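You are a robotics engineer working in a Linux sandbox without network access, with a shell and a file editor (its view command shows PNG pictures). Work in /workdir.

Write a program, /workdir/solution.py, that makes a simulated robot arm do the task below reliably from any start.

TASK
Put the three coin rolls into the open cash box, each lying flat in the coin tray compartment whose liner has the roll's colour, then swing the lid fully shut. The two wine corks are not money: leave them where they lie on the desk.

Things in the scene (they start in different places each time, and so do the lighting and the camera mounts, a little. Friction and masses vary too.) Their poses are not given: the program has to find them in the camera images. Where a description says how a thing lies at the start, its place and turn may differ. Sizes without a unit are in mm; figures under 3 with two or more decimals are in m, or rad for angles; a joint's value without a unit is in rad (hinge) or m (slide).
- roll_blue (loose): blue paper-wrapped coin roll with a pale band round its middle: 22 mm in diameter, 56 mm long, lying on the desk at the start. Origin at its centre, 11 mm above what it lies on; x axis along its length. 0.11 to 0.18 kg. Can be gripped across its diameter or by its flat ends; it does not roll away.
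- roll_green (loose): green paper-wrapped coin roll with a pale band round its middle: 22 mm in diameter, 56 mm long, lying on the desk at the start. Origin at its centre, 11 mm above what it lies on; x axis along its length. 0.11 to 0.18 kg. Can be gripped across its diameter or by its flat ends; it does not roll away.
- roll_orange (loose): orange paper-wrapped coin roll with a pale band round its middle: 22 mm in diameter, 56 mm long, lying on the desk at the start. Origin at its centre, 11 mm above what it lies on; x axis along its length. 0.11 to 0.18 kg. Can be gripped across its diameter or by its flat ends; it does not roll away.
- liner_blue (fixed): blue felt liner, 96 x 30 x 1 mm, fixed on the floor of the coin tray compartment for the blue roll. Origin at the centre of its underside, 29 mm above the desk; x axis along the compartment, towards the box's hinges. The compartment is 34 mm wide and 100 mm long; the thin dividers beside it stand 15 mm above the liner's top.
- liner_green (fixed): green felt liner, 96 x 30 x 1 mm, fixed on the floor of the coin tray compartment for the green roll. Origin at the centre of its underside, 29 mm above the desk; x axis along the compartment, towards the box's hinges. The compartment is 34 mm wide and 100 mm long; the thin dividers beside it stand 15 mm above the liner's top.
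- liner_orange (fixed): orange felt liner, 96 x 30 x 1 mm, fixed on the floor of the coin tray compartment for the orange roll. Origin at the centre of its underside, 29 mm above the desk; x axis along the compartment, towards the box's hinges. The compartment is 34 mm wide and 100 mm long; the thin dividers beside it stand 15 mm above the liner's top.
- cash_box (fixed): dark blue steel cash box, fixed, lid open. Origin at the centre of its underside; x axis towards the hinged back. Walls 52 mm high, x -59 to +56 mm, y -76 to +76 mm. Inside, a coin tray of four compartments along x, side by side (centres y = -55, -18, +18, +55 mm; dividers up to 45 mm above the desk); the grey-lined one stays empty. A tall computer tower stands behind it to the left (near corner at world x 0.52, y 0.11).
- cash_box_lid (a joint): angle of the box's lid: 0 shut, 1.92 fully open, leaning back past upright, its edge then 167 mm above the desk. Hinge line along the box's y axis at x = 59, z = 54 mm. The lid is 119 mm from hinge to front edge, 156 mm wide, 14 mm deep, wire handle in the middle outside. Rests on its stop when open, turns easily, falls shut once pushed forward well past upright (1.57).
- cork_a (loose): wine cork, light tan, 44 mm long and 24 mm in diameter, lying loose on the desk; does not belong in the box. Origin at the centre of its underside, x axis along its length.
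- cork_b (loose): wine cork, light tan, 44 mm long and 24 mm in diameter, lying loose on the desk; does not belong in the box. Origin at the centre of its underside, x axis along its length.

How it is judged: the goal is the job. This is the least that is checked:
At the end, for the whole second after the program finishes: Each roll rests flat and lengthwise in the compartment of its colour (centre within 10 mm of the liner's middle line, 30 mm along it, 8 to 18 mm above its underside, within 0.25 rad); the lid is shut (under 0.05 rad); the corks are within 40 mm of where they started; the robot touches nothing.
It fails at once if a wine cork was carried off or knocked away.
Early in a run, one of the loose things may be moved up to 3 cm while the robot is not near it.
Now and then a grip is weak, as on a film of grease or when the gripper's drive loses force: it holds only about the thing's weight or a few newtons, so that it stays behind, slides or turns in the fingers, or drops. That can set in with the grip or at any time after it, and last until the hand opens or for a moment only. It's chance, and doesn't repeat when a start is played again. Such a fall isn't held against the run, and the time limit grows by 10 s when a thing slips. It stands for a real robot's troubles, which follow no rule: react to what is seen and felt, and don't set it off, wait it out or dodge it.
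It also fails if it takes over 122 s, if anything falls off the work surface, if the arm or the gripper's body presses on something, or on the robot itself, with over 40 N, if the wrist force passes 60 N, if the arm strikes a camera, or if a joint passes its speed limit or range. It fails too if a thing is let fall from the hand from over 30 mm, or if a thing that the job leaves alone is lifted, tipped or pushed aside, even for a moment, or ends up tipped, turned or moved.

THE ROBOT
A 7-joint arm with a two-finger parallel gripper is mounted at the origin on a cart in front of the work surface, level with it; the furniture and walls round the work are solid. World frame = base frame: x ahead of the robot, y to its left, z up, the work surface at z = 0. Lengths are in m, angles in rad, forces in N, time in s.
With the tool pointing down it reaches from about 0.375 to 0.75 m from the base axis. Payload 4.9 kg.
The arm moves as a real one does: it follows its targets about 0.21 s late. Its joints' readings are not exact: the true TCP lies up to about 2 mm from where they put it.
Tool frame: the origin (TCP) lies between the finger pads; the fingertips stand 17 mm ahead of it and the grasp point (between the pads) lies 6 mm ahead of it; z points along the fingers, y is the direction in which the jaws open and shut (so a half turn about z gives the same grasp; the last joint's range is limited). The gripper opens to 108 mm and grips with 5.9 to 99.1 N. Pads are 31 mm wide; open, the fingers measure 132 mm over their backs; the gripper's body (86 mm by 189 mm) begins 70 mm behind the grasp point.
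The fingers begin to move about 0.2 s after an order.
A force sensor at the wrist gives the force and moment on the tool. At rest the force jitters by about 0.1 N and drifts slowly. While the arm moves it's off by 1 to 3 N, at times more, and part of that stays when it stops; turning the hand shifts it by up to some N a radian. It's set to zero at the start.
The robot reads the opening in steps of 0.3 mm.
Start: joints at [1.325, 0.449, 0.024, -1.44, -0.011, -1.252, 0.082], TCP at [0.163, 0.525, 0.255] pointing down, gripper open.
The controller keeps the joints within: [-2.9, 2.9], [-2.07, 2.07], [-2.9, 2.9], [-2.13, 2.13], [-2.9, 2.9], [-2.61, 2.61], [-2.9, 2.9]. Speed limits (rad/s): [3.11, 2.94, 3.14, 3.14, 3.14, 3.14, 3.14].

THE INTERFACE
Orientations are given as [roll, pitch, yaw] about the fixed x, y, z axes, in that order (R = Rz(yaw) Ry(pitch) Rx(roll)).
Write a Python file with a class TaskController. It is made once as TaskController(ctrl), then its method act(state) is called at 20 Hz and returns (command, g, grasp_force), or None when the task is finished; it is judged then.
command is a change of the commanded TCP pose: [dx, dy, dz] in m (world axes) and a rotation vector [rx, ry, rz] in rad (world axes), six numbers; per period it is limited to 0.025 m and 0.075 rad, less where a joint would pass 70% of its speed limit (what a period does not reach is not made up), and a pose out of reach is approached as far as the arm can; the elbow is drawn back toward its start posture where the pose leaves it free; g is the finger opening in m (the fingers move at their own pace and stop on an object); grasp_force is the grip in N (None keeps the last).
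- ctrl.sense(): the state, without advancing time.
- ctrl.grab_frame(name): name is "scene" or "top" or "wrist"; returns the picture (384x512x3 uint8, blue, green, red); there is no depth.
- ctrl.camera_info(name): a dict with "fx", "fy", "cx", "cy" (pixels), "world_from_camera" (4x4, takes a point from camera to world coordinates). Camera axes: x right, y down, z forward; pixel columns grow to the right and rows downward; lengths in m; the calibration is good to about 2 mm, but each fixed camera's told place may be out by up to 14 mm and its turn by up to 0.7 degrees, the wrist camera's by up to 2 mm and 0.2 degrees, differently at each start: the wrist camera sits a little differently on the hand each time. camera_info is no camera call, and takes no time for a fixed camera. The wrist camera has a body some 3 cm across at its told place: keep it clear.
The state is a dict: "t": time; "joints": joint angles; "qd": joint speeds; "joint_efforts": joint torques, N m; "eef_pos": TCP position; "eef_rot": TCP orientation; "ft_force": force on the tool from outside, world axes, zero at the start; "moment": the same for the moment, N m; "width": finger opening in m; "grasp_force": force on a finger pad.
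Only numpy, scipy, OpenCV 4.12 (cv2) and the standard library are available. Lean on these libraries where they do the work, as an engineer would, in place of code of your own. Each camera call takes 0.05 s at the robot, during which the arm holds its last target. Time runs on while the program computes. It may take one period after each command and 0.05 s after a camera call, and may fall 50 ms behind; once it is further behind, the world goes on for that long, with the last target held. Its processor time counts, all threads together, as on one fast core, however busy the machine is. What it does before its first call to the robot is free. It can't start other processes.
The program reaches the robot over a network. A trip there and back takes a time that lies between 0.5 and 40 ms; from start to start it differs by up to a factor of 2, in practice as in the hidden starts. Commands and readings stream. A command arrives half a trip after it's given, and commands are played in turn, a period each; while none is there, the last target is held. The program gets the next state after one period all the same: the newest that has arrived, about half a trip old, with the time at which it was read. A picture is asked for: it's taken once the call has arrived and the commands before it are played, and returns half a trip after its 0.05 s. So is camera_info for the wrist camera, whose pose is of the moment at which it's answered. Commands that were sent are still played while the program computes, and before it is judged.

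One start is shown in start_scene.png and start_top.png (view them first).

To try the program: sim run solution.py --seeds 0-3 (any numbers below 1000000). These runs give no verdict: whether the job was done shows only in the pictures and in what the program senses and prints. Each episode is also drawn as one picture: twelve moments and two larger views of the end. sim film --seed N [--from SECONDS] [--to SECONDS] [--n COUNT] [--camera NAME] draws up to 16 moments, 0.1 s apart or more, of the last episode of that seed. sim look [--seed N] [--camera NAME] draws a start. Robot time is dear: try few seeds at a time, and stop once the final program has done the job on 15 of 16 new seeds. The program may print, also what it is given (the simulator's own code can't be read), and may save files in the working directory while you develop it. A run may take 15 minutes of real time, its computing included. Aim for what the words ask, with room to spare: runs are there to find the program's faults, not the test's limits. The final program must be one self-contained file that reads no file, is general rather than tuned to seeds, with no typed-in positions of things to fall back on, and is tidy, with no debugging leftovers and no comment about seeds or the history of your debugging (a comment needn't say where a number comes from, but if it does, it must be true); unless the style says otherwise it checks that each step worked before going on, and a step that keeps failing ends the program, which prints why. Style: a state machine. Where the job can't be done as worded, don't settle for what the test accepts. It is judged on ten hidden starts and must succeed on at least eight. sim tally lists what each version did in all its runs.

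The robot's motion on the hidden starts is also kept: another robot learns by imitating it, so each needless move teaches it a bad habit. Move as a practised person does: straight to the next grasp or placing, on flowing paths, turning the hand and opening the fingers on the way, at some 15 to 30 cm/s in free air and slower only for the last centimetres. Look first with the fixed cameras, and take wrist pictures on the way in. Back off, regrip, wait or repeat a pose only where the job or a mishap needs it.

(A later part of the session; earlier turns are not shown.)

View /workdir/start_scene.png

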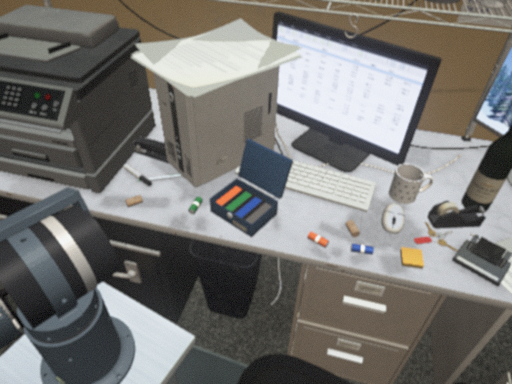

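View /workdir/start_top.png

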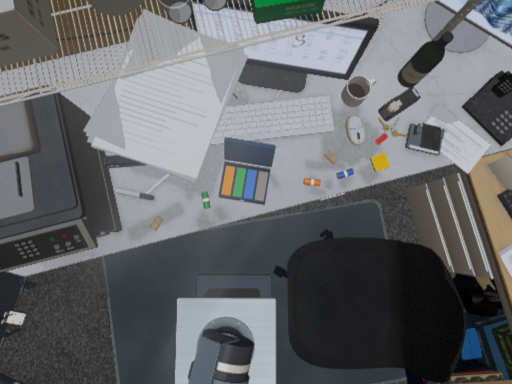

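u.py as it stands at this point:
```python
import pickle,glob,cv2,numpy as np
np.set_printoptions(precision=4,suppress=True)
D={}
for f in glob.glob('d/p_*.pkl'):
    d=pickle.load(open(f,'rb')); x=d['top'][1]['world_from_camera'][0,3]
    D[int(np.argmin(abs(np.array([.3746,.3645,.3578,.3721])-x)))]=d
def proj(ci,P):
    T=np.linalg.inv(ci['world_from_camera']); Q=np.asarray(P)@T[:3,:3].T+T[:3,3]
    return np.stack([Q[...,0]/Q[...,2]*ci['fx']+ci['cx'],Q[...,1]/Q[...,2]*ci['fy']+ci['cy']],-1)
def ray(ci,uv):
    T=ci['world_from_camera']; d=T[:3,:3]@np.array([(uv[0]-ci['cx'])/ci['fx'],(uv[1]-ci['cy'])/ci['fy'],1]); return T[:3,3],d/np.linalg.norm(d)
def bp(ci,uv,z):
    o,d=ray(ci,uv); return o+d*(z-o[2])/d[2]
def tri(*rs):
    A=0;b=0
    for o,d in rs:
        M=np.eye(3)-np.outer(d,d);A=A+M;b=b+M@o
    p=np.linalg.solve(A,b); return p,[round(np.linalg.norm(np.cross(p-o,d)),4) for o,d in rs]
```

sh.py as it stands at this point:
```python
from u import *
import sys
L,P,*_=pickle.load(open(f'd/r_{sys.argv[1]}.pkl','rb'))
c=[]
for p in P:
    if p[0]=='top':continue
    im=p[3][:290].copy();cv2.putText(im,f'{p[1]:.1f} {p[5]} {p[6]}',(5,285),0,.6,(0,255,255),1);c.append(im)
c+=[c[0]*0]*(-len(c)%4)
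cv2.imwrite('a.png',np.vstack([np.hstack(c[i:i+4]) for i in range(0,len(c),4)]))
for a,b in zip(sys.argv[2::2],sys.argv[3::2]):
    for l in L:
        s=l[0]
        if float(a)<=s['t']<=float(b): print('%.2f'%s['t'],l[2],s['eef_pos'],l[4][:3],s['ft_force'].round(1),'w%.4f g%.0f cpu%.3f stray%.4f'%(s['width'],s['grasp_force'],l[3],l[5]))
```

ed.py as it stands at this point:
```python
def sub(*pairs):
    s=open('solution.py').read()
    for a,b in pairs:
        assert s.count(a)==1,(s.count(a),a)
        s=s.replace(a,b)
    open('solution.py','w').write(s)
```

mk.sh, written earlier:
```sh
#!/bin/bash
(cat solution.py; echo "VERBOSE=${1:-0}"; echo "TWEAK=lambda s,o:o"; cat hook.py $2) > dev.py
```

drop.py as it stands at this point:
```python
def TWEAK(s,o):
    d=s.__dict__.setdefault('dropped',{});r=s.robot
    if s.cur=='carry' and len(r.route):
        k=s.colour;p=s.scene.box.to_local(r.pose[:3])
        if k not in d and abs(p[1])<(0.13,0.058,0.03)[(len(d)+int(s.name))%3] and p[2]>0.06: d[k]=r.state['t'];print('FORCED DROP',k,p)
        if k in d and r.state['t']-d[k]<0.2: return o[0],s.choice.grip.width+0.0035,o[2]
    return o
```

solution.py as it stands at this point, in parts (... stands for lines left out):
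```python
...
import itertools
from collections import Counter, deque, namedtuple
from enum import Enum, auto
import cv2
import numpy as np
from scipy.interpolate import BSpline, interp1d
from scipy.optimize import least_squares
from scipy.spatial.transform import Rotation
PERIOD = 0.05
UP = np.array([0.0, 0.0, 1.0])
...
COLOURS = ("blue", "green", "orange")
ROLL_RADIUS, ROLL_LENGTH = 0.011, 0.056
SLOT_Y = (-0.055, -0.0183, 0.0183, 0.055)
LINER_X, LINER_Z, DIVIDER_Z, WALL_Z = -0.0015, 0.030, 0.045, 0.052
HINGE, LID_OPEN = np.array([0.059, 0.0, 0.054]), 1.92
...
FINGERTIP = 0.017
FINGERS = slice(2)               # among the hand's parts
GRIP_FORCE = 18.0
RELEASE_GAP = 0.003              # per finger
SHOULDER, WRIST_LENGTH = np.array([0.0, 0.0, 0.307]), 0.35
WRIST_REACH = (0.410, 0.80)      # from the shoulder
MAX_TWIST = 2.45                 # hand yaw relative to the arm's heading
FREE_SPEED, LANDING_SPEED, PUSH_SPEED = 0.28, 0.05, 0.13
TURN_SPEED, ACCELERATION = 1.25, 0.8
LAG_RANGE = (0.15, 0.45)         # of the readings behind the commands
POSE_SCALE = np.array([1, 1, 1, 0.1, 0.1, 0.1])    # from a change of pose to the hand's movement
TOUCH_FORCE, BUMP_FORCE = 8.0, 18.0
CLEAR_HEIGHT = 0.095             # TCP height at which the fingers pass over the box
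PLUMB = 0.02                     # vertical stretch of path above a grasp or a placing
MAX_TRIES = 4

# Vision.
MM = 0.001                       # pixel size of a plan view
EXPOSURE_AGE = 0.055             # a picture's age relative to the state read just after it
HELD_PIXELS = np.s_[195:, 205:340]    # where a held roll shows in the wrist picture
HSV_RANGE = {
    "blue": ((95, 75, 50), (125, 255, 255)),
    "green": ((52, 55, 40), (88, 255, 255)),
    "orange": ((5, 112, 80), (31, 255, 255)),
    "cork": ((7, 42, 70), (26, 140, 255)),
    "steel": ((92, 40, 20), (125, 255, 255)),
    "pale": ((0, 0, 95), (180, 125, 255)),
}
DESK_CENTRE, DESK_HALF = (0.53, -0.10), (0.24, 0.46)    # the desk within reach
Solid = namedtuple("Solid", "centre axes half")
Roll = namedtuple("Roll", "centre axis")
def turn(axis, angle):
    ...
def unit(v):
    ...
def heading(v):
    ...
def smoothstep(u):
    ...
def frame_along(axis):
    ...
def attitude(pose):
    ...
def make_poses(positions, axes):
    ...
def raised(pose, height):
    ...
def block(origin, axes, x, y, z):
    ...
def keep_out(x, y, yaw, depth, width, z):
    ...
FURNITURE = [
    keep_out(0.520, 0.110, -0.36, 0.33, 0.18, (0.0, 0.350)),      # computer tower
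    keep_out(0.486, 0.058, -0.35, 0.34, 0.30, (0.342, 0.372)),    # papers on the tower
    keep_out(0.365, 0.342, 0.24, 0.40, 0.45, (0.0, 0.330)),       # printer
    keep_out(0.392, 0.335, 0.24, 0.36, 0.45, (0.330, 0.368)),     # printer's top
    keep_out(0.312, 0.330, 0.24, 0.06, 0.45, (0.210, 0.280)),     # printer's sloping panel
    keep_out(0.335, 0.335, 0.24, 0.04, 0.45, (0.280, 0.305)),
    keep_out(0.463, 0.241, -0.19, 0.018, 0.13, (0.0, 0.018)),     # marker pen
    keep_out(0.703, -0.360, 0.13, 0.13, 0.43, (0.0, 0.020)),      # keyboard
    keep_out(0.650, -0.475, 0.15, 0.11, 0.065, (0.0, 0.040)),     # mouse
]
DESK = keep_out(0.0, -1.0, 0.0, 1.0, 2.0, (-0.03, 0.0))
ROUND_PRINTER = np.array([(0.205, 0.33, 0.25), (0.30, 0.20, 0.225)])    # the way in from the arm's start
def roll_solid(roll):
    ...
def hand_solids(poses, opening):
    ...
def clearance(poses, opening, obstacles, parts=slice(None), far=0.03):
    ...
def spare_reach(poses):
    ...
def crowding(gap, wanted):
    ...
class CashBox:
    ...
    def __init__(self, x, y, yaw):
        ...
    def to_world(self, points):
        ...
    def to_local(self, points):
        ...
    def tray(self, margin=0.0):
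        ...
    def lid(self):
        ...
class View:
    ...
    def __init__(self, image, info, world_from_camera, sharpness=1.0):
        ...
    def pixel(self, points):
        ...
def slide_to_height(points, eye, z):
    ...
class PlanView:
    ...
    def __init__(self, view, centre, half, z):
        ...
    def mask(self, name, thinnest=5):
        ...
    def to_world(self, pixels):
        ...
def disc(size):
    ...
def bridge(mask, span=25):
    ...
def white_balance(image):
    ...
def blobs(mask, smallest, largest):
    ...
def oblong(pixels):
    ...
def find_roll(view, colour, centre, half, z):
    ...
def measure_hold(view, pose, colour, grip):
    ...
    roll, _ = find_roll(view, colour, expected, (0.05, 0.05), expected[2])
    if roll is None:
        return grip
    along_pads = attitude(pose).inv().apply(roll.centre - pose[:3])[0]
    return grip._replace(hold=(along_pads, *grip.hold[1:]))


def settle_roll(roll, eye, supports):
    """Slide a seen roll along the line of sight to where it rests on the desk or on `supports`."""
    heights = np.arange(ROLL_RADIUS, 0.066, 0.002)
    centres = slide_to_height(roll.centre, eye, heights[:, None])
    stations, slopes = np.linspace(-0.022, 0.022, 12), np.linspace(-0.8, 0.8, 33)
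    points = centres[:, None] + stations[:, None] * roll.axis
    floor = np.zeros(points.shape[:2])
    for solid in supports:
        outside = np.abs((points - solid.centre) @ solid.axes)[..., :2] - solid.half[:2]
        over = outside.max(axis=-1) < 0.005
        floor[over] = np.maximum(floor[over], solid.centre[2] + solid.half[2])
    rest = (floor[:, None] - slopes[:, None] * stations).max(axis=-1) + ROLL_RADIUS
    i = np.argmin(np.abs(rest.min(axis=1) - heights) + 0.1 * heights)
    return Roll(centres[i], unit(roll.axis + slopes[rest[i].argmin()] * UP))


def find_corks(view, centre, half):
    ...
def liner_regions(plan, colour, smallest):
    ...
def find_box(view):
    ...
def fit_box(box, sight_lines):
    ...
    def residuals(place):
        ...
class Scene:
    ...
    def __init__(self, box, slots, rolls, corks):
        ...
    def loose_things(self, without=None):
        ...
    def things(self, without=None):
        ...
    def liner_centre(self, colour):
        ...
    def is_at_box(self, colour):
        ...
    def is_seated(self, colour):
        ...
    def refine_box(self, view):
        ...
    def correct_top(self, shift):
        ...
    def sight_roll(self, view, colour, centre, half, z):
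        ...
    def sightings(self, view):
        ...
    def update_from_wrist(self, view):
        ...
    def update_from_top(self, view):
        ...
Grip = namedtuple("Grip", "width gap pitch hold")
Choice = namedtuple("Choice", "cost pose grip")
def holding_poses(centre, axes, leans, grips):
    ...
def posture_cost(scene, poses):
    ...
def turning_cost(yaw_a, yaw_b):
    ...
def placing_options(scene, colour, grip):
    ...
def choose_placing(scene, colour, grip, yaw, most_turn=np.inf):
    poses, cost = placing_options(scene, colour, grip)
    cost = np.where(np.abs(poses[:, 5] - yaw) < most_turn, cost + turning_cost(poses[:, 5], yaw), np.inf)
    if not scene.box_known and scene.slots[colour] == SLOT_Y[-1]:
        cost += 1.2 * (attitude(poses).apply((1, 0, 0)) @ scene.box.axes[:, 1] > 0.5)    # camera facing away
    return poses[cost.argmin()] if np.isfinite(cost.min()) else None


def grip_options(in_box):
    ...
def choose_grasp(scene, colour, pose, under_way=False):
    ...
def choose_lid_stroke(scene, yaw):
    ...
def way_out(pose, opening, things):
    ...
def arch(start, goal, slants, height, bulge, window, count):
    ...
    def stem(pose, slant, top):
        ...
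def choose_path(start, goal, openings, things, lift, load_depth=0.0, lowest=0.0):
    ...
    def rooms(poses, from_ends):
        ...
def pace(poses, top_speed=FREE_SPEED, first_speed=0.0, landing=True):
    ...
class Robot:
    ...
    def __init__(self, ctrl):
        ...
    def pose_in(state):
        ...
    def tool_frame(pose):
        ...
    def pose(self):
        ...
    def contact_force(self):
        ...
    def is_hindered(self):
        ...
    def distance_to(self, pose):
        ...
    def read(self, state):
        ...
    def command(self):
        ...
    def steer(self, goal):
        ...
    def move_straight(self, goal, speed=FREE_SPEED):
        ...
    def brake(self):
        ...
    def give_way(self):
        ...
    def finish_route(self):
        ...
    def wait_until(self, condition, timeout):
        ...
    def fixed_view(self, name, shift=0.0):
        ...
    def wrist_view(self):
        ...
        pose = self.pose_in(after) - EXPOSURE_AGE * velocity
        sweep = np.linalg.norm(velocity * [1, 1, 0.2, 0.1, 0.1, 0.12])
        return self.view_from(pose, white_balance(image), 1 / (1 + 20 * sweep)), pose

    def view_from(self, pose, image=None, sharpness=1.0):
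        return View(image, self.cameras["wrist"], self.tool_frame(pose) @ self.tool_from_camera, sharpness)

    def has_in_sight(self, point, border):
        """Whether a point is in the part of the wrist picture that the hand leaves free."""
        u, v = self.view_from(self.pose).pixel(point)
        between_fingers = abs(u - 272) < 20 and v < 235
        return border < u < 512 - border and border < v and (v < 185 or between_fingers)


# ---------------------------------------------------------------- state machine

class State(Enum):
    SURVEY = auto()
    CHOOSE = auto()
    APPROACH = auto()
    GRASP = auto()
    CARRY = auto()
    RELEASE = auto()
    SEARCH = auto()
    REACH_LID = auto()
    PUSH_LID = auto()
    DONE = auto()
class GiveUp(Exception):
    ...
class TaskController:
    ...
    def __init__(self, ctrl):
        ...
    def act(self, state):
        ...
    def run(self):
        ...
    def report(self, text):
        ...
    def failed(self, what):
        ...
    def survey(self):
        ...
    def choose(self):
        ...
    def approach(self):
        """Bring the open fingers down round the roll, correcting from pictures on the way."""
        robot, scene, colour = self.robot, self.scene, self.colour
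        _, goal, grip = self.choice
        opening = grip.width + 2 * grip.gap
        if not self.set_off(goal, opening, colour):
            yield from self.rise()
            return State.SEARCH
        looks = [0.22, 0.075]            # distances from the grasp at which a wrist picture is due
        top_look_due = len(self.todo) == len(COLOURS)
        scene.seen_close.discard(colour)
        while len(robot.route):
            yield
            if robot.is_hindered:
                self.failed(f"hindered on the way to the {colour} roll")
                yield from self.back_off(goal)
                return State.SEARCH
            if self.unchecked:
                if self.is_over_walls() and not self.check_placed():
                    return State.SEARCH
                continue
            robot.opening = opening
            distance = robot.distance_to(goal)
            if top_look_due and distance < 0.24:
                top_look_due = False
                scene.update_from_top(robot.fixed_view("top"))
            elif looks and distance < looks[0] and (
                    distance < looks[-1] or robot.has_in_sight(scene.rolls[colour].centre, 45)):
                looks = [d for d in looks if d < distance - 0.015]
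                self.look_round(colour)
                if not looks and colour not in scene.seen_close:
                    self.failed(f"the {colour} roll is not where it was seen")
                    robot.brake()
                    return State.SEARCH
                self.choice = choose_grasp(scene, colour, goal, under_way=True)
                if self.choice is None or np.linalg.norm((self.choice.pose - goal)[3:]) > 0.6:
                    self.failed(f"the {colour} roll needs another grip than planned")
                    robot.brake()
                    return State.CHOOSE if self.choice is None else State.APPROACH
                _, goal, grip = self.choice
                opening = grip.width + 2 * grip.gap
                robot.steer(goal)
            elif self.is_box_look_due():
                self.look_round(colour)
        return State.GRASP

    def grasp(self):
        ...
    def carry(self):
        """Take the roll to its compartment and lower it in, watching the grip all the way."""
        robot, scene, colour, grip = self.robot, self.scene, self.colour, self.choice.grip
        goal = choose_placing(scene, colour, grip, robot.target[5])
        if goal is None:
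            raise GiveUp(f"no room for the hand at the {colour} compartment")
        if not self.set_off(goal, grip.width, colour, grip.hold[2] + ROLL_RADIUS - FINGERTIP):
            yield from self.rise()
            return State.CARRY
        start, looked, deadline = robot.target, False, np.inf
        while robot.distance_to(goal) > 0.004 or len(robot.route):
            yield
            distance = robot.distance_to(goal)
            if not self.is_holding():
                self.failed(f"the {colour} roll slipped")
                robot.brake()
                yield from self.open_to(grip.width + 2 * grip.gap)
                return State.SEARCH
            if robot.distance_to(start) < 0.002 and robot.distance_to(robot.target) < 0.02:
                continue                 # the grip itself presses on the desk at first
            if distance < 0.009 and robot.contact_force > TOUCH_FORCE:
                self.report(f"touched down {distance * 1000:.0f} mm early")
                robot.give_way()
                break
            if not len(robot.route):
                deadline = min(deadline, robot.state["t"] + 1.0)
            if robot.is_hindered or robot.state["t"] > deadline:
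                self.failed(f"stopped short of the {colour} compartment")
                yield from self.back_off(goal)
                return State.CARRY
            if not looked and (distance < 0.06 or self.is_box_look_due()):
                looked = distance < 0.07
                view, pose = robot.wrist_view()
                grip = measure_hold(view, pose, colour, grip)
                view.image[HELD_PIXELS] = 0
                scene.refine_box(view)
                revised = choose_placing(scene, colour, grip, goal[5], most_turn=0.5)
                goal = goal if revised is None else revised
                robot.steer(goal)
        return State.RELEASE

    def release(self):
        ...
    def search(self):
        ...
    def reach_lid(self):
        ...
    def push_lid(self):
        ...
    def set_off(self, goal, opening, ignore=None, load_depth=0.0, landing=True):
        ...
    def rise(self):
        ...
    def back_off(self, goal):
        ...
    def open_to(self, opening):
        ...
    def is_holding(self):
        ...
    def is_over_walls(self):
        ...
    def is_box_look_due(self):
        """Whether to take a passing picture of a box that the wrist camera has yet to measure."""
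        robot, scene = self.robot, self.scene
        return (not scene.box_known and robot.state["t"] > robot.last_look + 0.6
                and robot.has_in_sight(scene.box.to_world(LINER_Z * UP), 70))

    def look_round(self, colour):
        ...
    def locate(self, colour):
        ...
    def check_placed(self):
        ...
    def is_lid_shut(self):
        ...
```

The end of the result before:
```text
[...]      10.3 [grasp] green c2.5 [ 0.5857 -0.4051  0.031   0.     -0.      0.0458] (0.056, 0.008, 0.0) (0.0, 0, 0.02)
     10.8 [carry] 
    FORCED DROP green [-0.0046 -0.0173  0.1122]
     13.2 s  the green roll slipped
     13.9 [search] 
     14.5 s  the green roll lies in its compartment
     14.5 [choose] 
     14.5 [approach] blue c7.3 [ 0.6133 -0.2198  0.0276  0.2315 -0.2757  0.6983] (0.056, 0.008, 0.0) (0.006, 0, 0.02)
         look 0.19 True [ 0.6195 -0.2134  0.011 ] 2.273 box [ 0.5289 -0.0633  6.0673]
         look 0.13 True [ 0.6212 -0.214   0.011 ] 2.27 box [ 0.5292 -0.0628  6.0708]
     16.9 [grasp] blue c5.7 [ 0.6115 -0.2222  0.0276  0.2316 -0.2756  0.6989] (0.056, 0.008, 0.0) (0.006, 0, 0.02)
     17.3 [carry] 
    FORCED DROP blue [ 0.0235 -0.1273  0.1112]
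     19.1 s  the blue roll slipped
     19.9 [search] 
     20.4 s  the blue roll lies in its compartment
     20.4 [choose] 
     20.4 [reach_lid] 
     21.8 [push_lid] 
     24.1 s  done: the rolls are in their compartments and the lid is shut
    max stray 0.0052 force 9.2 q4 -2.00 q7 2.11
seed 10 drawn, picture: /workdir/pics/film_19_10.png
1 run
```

```bash
cd /workdir; python3 - <<'E'
from u import *
from solution import *
for f in glob.glob('d/r_*.pkl'):
    L,P,C,TC,(place,slots)=pickle.load(open(f,'rb'))
    top=lambda p:View(p[3],C['top'],C['top']['world_from_camera']);v=top(P[0])
    sc=Scene(*find_box(v),{k:find_roll(v,k,DESK_CENTRE,DESK_HALF,.011)[0] for k in COLOURS},list(find_corks(v,DESK_CENTRE,DESK_HALF)));e0=sc.box.place-place
    for p in P[1:]:
        if p[6]!='approach':break
        if p[0]=='top':sc.update_from_top(top(p))
        else: sc.update_from_wrist(View(p[3],C['wrist'],Robot.tool_frame(p[4])@TC))
    print(f,e0,sc.box.place-place,len(sc.corks))
E
python3 sh.py 66563
```

View /workdir/a.png

```text
d/r_81925.pkl [ 0.0097  0.0006 -0.0056] [ 0.0008  0.0003 -0.0056] 2
d/r_55497.pkl [0.0186 0.0101 0.0061] [0.0186 0.0101 0.0061] 2
d/r_57607.pkl [ 0.0031 -0.0102  0.0029] [-0.0019 -0.0042  0.0029] 2
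d/r_73042.pkl [0.0132 0.0025 0.0096] [-0.0014 -0.0034  0.0096] 2
d/r_66563.pkl [ 0.0027  0.0048 -0.0023] [ 0.0013 -0.0015 -0.0023] 2
d/r_52951.pkl [0.0028 0.0089 0.0031] [0.0028 0.0089 0.0031] 2
d/r_23657.pkl [ 0.0019  0.0039 -0.0187] [-0.0028 -0.0048 -0.0187] 2
d/r_55660.pkl [ 0.0014 -0.0038  0.0012] [ 0.0014 -0.0038  0.0012] 2
d/r_55682.pkl [ 0.0033 -0.002   0.0106] [-0.0026  0.0004  0.0106] 2
d/r_53301.pkl [-0.0092  0.0153 -0.0044] [-0.0035 -0.0028 -0.0044] 2
```

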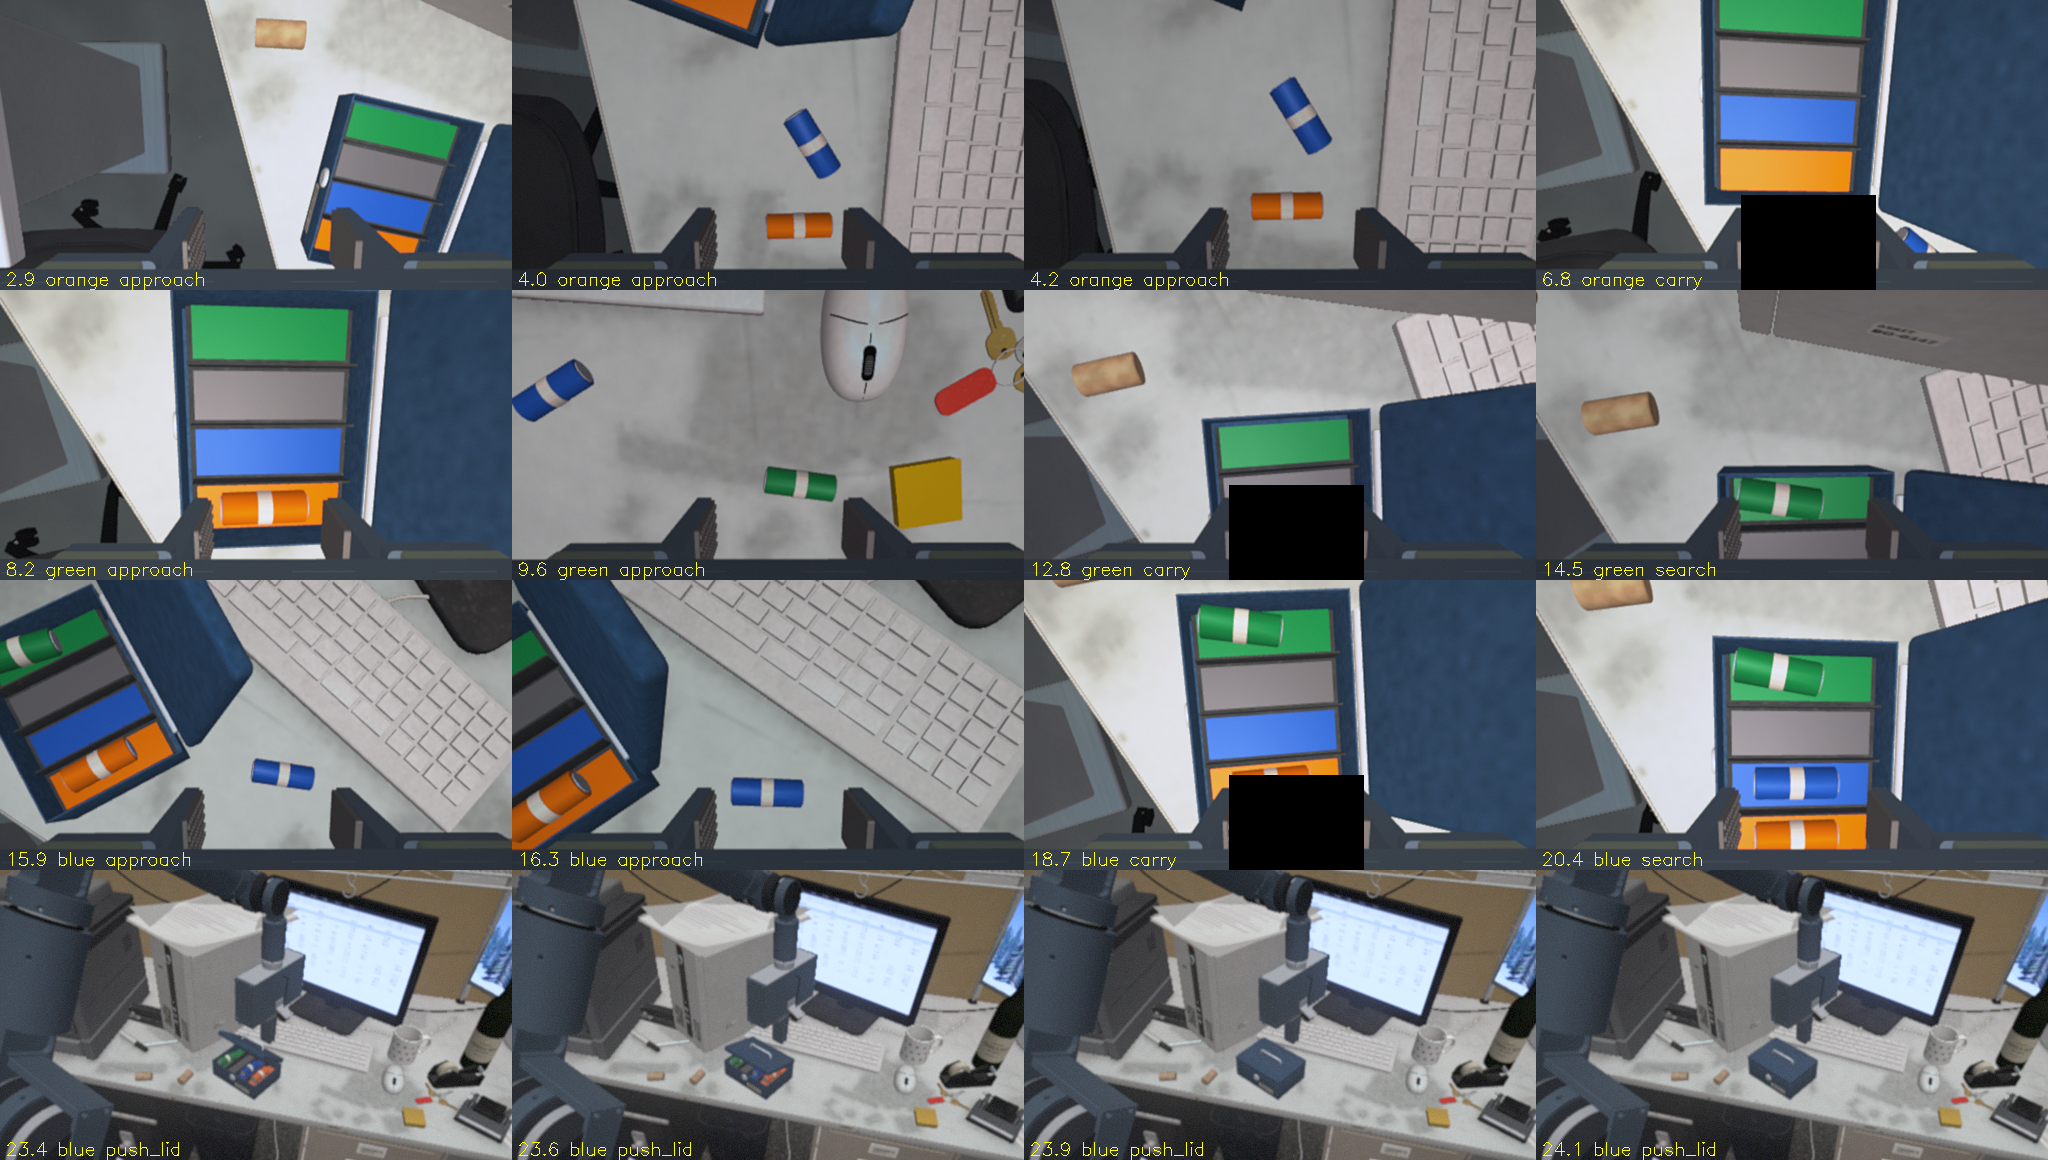

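```bash
cd /workdir; python3 - <<'E'
from ed import sub
sub(("cost += 1.2 * (attitude","cost += 0.6 * (attitude"),("np.s_[195:,","np.s_[198:,"),
("and robot.has_in_sight(scene.box.to_world(LINER_Z * UP), 70))","and any(robot.has_in_sight(scene.liner_centre(c), 65, 170) for c in COLOURS))"),
('''point, border):
        """Whether a point is in the part of the wrist picture that the hand leaves free."""
        u, v = self.view_from(self.pose).pixel(point)
        between_fingers = abs(u - 272) < 20 and v < 235
        return border < u < 512 - border and border < v and (v < 185 or between_fingers)
''','''point, border, lowest_row):
        """Whether a point is well inside the wrist picture, above the fingers."""
        u, v = self.view_from(self.pose).pixel(point)
        return border < u < 2 * self.cameras["wrist"]["cx"] - border and border < v < lowest_row
'''),("centre, 45))","centre, 45, 190))"),
("                view.image[HELD_PIXELS] = 0\n                scene.refine_box(view)","                blank_held_roll(view, pose, grip)\n                scene.refine_box(view)"),
("def settle_roll(",'''def blank_held_roll(view, pose, grip):
    """Paint the held roll out of a wrist picture, lest it be taken for part of its liner."""
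    half = np.full(3, ROLL_RADIUS + 0.001)
    half[int(grip.width == ROLL_LENGTH)] = ROLL_LENGTH / 2 + 0.003
    corners = pose[:3] + attitude(pose).apply(grip.hold + half * list(itertools.product((-1, 1), repeat=3)))
    cv2.fillConvexPoly(view.image, cv2.convexHull(view.pixel(corners).astype(np.int32)), (0, 0, 0))


def settle_roll('''))
s=open('solution.py').read();i=s.index('HELD_PIXELS');open('solution.py','w').write(s[:i]+s[s.index('\n',i)+1:])
E
cat > drop.py <<'E'
def TWEAK(s,o):
    d=s.__dict__.setdefault('dropped',{});r=s.robot
    if s.cur=='carry' and len(r.route)>3:
        k=s.colour;p=s.scene.box.to_local(r.route[2][:3]);g=s.scene.box.to_local(r.route[-1][:3])
        if k not in d and abs(p[1]-g[1])<(0.13,0.075,0.05)[(len(d)+int(s.name))%3] and p[2]>0.06: d[k]=r.state['t'];print('FORCED DROP',k,p)
        if k in d and r.state['t']-d[k]<0.2: return o[0],s.choice.grip.width+0.0035,o[2]
    return o
E
./mk.sh 1 drop.py; cp dev.py devdrop.py; sim run devdrop.py --seeds 3,4
```

```text
seed 3: ran (10.9 s, 0.09 s of it while the program computed)
  peaks (forces smoothed over 0.04 s; joint_speed as a share of its limit): {'wrist_N': 4.37, 'joint_speed': 0.33}
  printed:
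    id 80663
      0.0 [survey] 
      0.0 [choose] 
      0.0 [approach] orange c3.9 [ 0.4239  0.0627  0.031   0.     -0.      1.0703] (0.056, 0.008, 0.0) (0.0, 0, 0.02)
         look 0.11 True [0.4206 0.0731 0.011 ] 2.634 box [ 0.5207 -0.0454  0.0385]
      3.3 [grasp] orange c3.8 [ 0.4206  0.0731  0.031   0.     -0.      1.0635] (0.056, 0.008, 0.0) (0.0, 0, 0.02)
      3.7 [carry] 
    FORCED DROP orange [-0.0504 -0.0089  0.1397]
      5.4 s  the orange roll slipped
      6.1 [search] 
      9.4 s  giving up: no camera shows the orange roll
    max stray 0.0047 force 4.4 q4 -2.01 q7 2.18
seed 4: ran (38.06 s, 0.37 s of it while the program computed)
  peaks (forces smoothed over 0.04 s; joint_speed as a share of its limit): {'wrist_N': 8.75, 'joint_speed': 0.33}
  printed:
    id 47892
      0.0 [survey] 
      0.0 [choose] 
      0.0 [approach] blue c2.1 [ 0.6019 -0.2654  0.031   0.     -0.      0.9868] (0.056, 0.008, 0.0) (0.0, 0, 0.02)
         look 0.28 False [ 0.6057 -0.2703  0.011 ] 2.558 box [ 0.5081 -0.0253  6.0256]
         look 0.16 True [ 0.6034 -0.2558  0.011 ] 2.563 box [ 0.5081 -0.0253  6.0256]
      4.7 [grasp] blue c1.9 [ 0.6034 -0.2558  0.031   0.     -0.      0.9922] (0.056, 0.008, 0.0) (0.0, 0, 0.02)
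      5.1 [carry] 
    FORCED DROP blue [-0.0038 -0.1036  0.11  ]
      6.6 s  the blue roll slipped
      7.2 [search] 
      7.2 [choose] 
      7.2 [approach] blue c2.6 [ 0.483  -0.133   0.0304  0.2266 -0.0791  1.2351] (0.056, 0.008, 0.0) (0.0, 0, 0.02)
         look 0.2 True [ 0.4888 -0.1295  0.011 ] 2.814 box [ 0.5111 -0.0251  6.03  ]
      9.0 [grasp] blue c2.5 [ 0.4873 -0.134   0.0304  0.2272 -0.0773  1.2431] (0.056, 0.008, 0.0) (0.0, 0, 0.02)
      9.4 [carry] 
     11.3 [release] [-0.0073  0.0141  0.0721] [ 0.0717 -0.1205  1.3212] w0.0558 F0.7
     11.6 [choose] 
     11.6 [approach] green c2.9 [ 0.6051 -0.2053  0.0309  0.1013 -0.0643  1.0051] (0.056, 0.008, 0.0) (0.0, 0, 0.02)
     12.0 s  the blue roll lies in its compartment
         look 0.17 True [ 0.6057 -0.2037  0.011 ] 2.58 box [ 0.5114 -0.0251  6.0309]
     13.8 [grasp] green c2.8 [ 0.6044 -0.2057  0.0309  0.1016 -0.0639  1.0094] (0.056, 0.008, 0.0) (0.0, 0, 0.02)
     14.3 [carry] 
    FORCED DROP green [-0.0069 -0.0178  0.11  ]
     16.1 s  the green roll slipped
     16.9 [search] 
     16.9 [choose] 
     16.9 [approach] orange c4.1 [ 0.5898 -0.3836  0.031   0.     -0.      0.5962] (0.056, 0.008, 0.0) (0.006, 0, 0.02)
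         look 0.18 True [ 0.5989 -0.3826  0.011 ] 2.171 box [ 0.5117 -0.025   6.0305]
     19.6 [grasp] orange c4.9 [ 0.594  -0.386   0.031   0.     -0.      0.6004] (0.056, 0.008, 0.0) (0.006, 0, 0.02)
     20.0 [carry] 
    FORCED DROP orange [ 0.0055 -0.0742  0.11  ]
     22.0 s  the orange roll slipped
     22.6 [search] 
     22.9 [choose] 
     22.9 [approach] green c18.2 [ 0.4978 -0.0807  0.0605  0.0731 -0.2016  1.3317] (0.056, 0.004, 0.0) (0.0, 0, 0.02)
         look 0.02 False [ 0.5005 -0.0845  0.041 ] 2.895 box [ 0.5118 -0.0251  6.0334]
     23.1 s  the green roll is not where it was seen
     23.1 [search] 
     23.5 [choose] 
     23.5 [approach] green c16.4 [ 0.494  -0.0798  0.0605  0.0731 -0.2016  1.3317] (0.056, 0.004, 0.0) (0.0, 0, 0.02)
         look 0.02 False [ 0.4976 -0.0799  0.041 ] 2.901 box [ 0.5118 -0.0251  6.0334]
     23.8 s  the green roll is not where it was seen
     23.8 [search] 
     24.1 [choose] 
     24.1 [approach] green c18.5 [ 0.4982 -0.0808  0.0605  0.0731 -0.2016  1.3317] (0.056, 0.004, 0.0) (0.0, 0, 0.02)
         look 0.02 True [ 0.5006 -0.0856  0.041 ] 2.881 box [ 0.5118 -0.0251  6.0334]
     25.2 [grasp] green c18.4 [ 0.4982 -0.0808  0.0605  0.0731 -0.2016  1.3317] (0.056, 0.004, 0.0) (0.0, 0, 0.02)
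     25.5 [carry] 
     27.2 [release] [-0.0079  0.0519  0.0742] [ 0.258  -0.2043  1.3445] w0.0561 F0.7
     27.5 [choose] 
     27.5 s  no room to grip the orange roll
     28.0 [search] 
     28.0 s  the green roll lies in its compartment
     28.0 [choose] 
     28.0 [approach] orange c10.8 [ 0.5019 -0.1261  0.0304  0.3444 -0.1047  1.2758] (0.056, 0.008, 0.0) (0.006, 0, 0.023)
         look 0.21 True [ 0.5062 -0.1134  0.011 ] 2.862 box [ 0.5119 -0.0247  6.035 ]
     30.1 [grasp] orange c9.9 [ 0.5024 -0.1265  0.0304  0.346  -0.0994  1.2911] (0.056, 0.008, 0.0) (0.006, 0, 0.023)
     30.5 [carry] 
     32.5 [release] [-0.007  -0.0271  0.072 ] [ 0.0728 -0.1198  1.3287] w0.0555 F0.6
     32.8 [choose] 
     32.8 [reach_lid] 
     33.2 s  the orange roll lies in its compartment
     34.4 [push_lid] 
     36.7 s  done: the rolls are in their compartments and the lid is shut
    max stray 0.0074 force 10.2 q4 -1.98 q7 1.96
seed 3 drawn, picture: /workdir/pics/film_21_3.png
seed 4 drawn, picture: /workdir/pics/film_21_4.png
2 run
```

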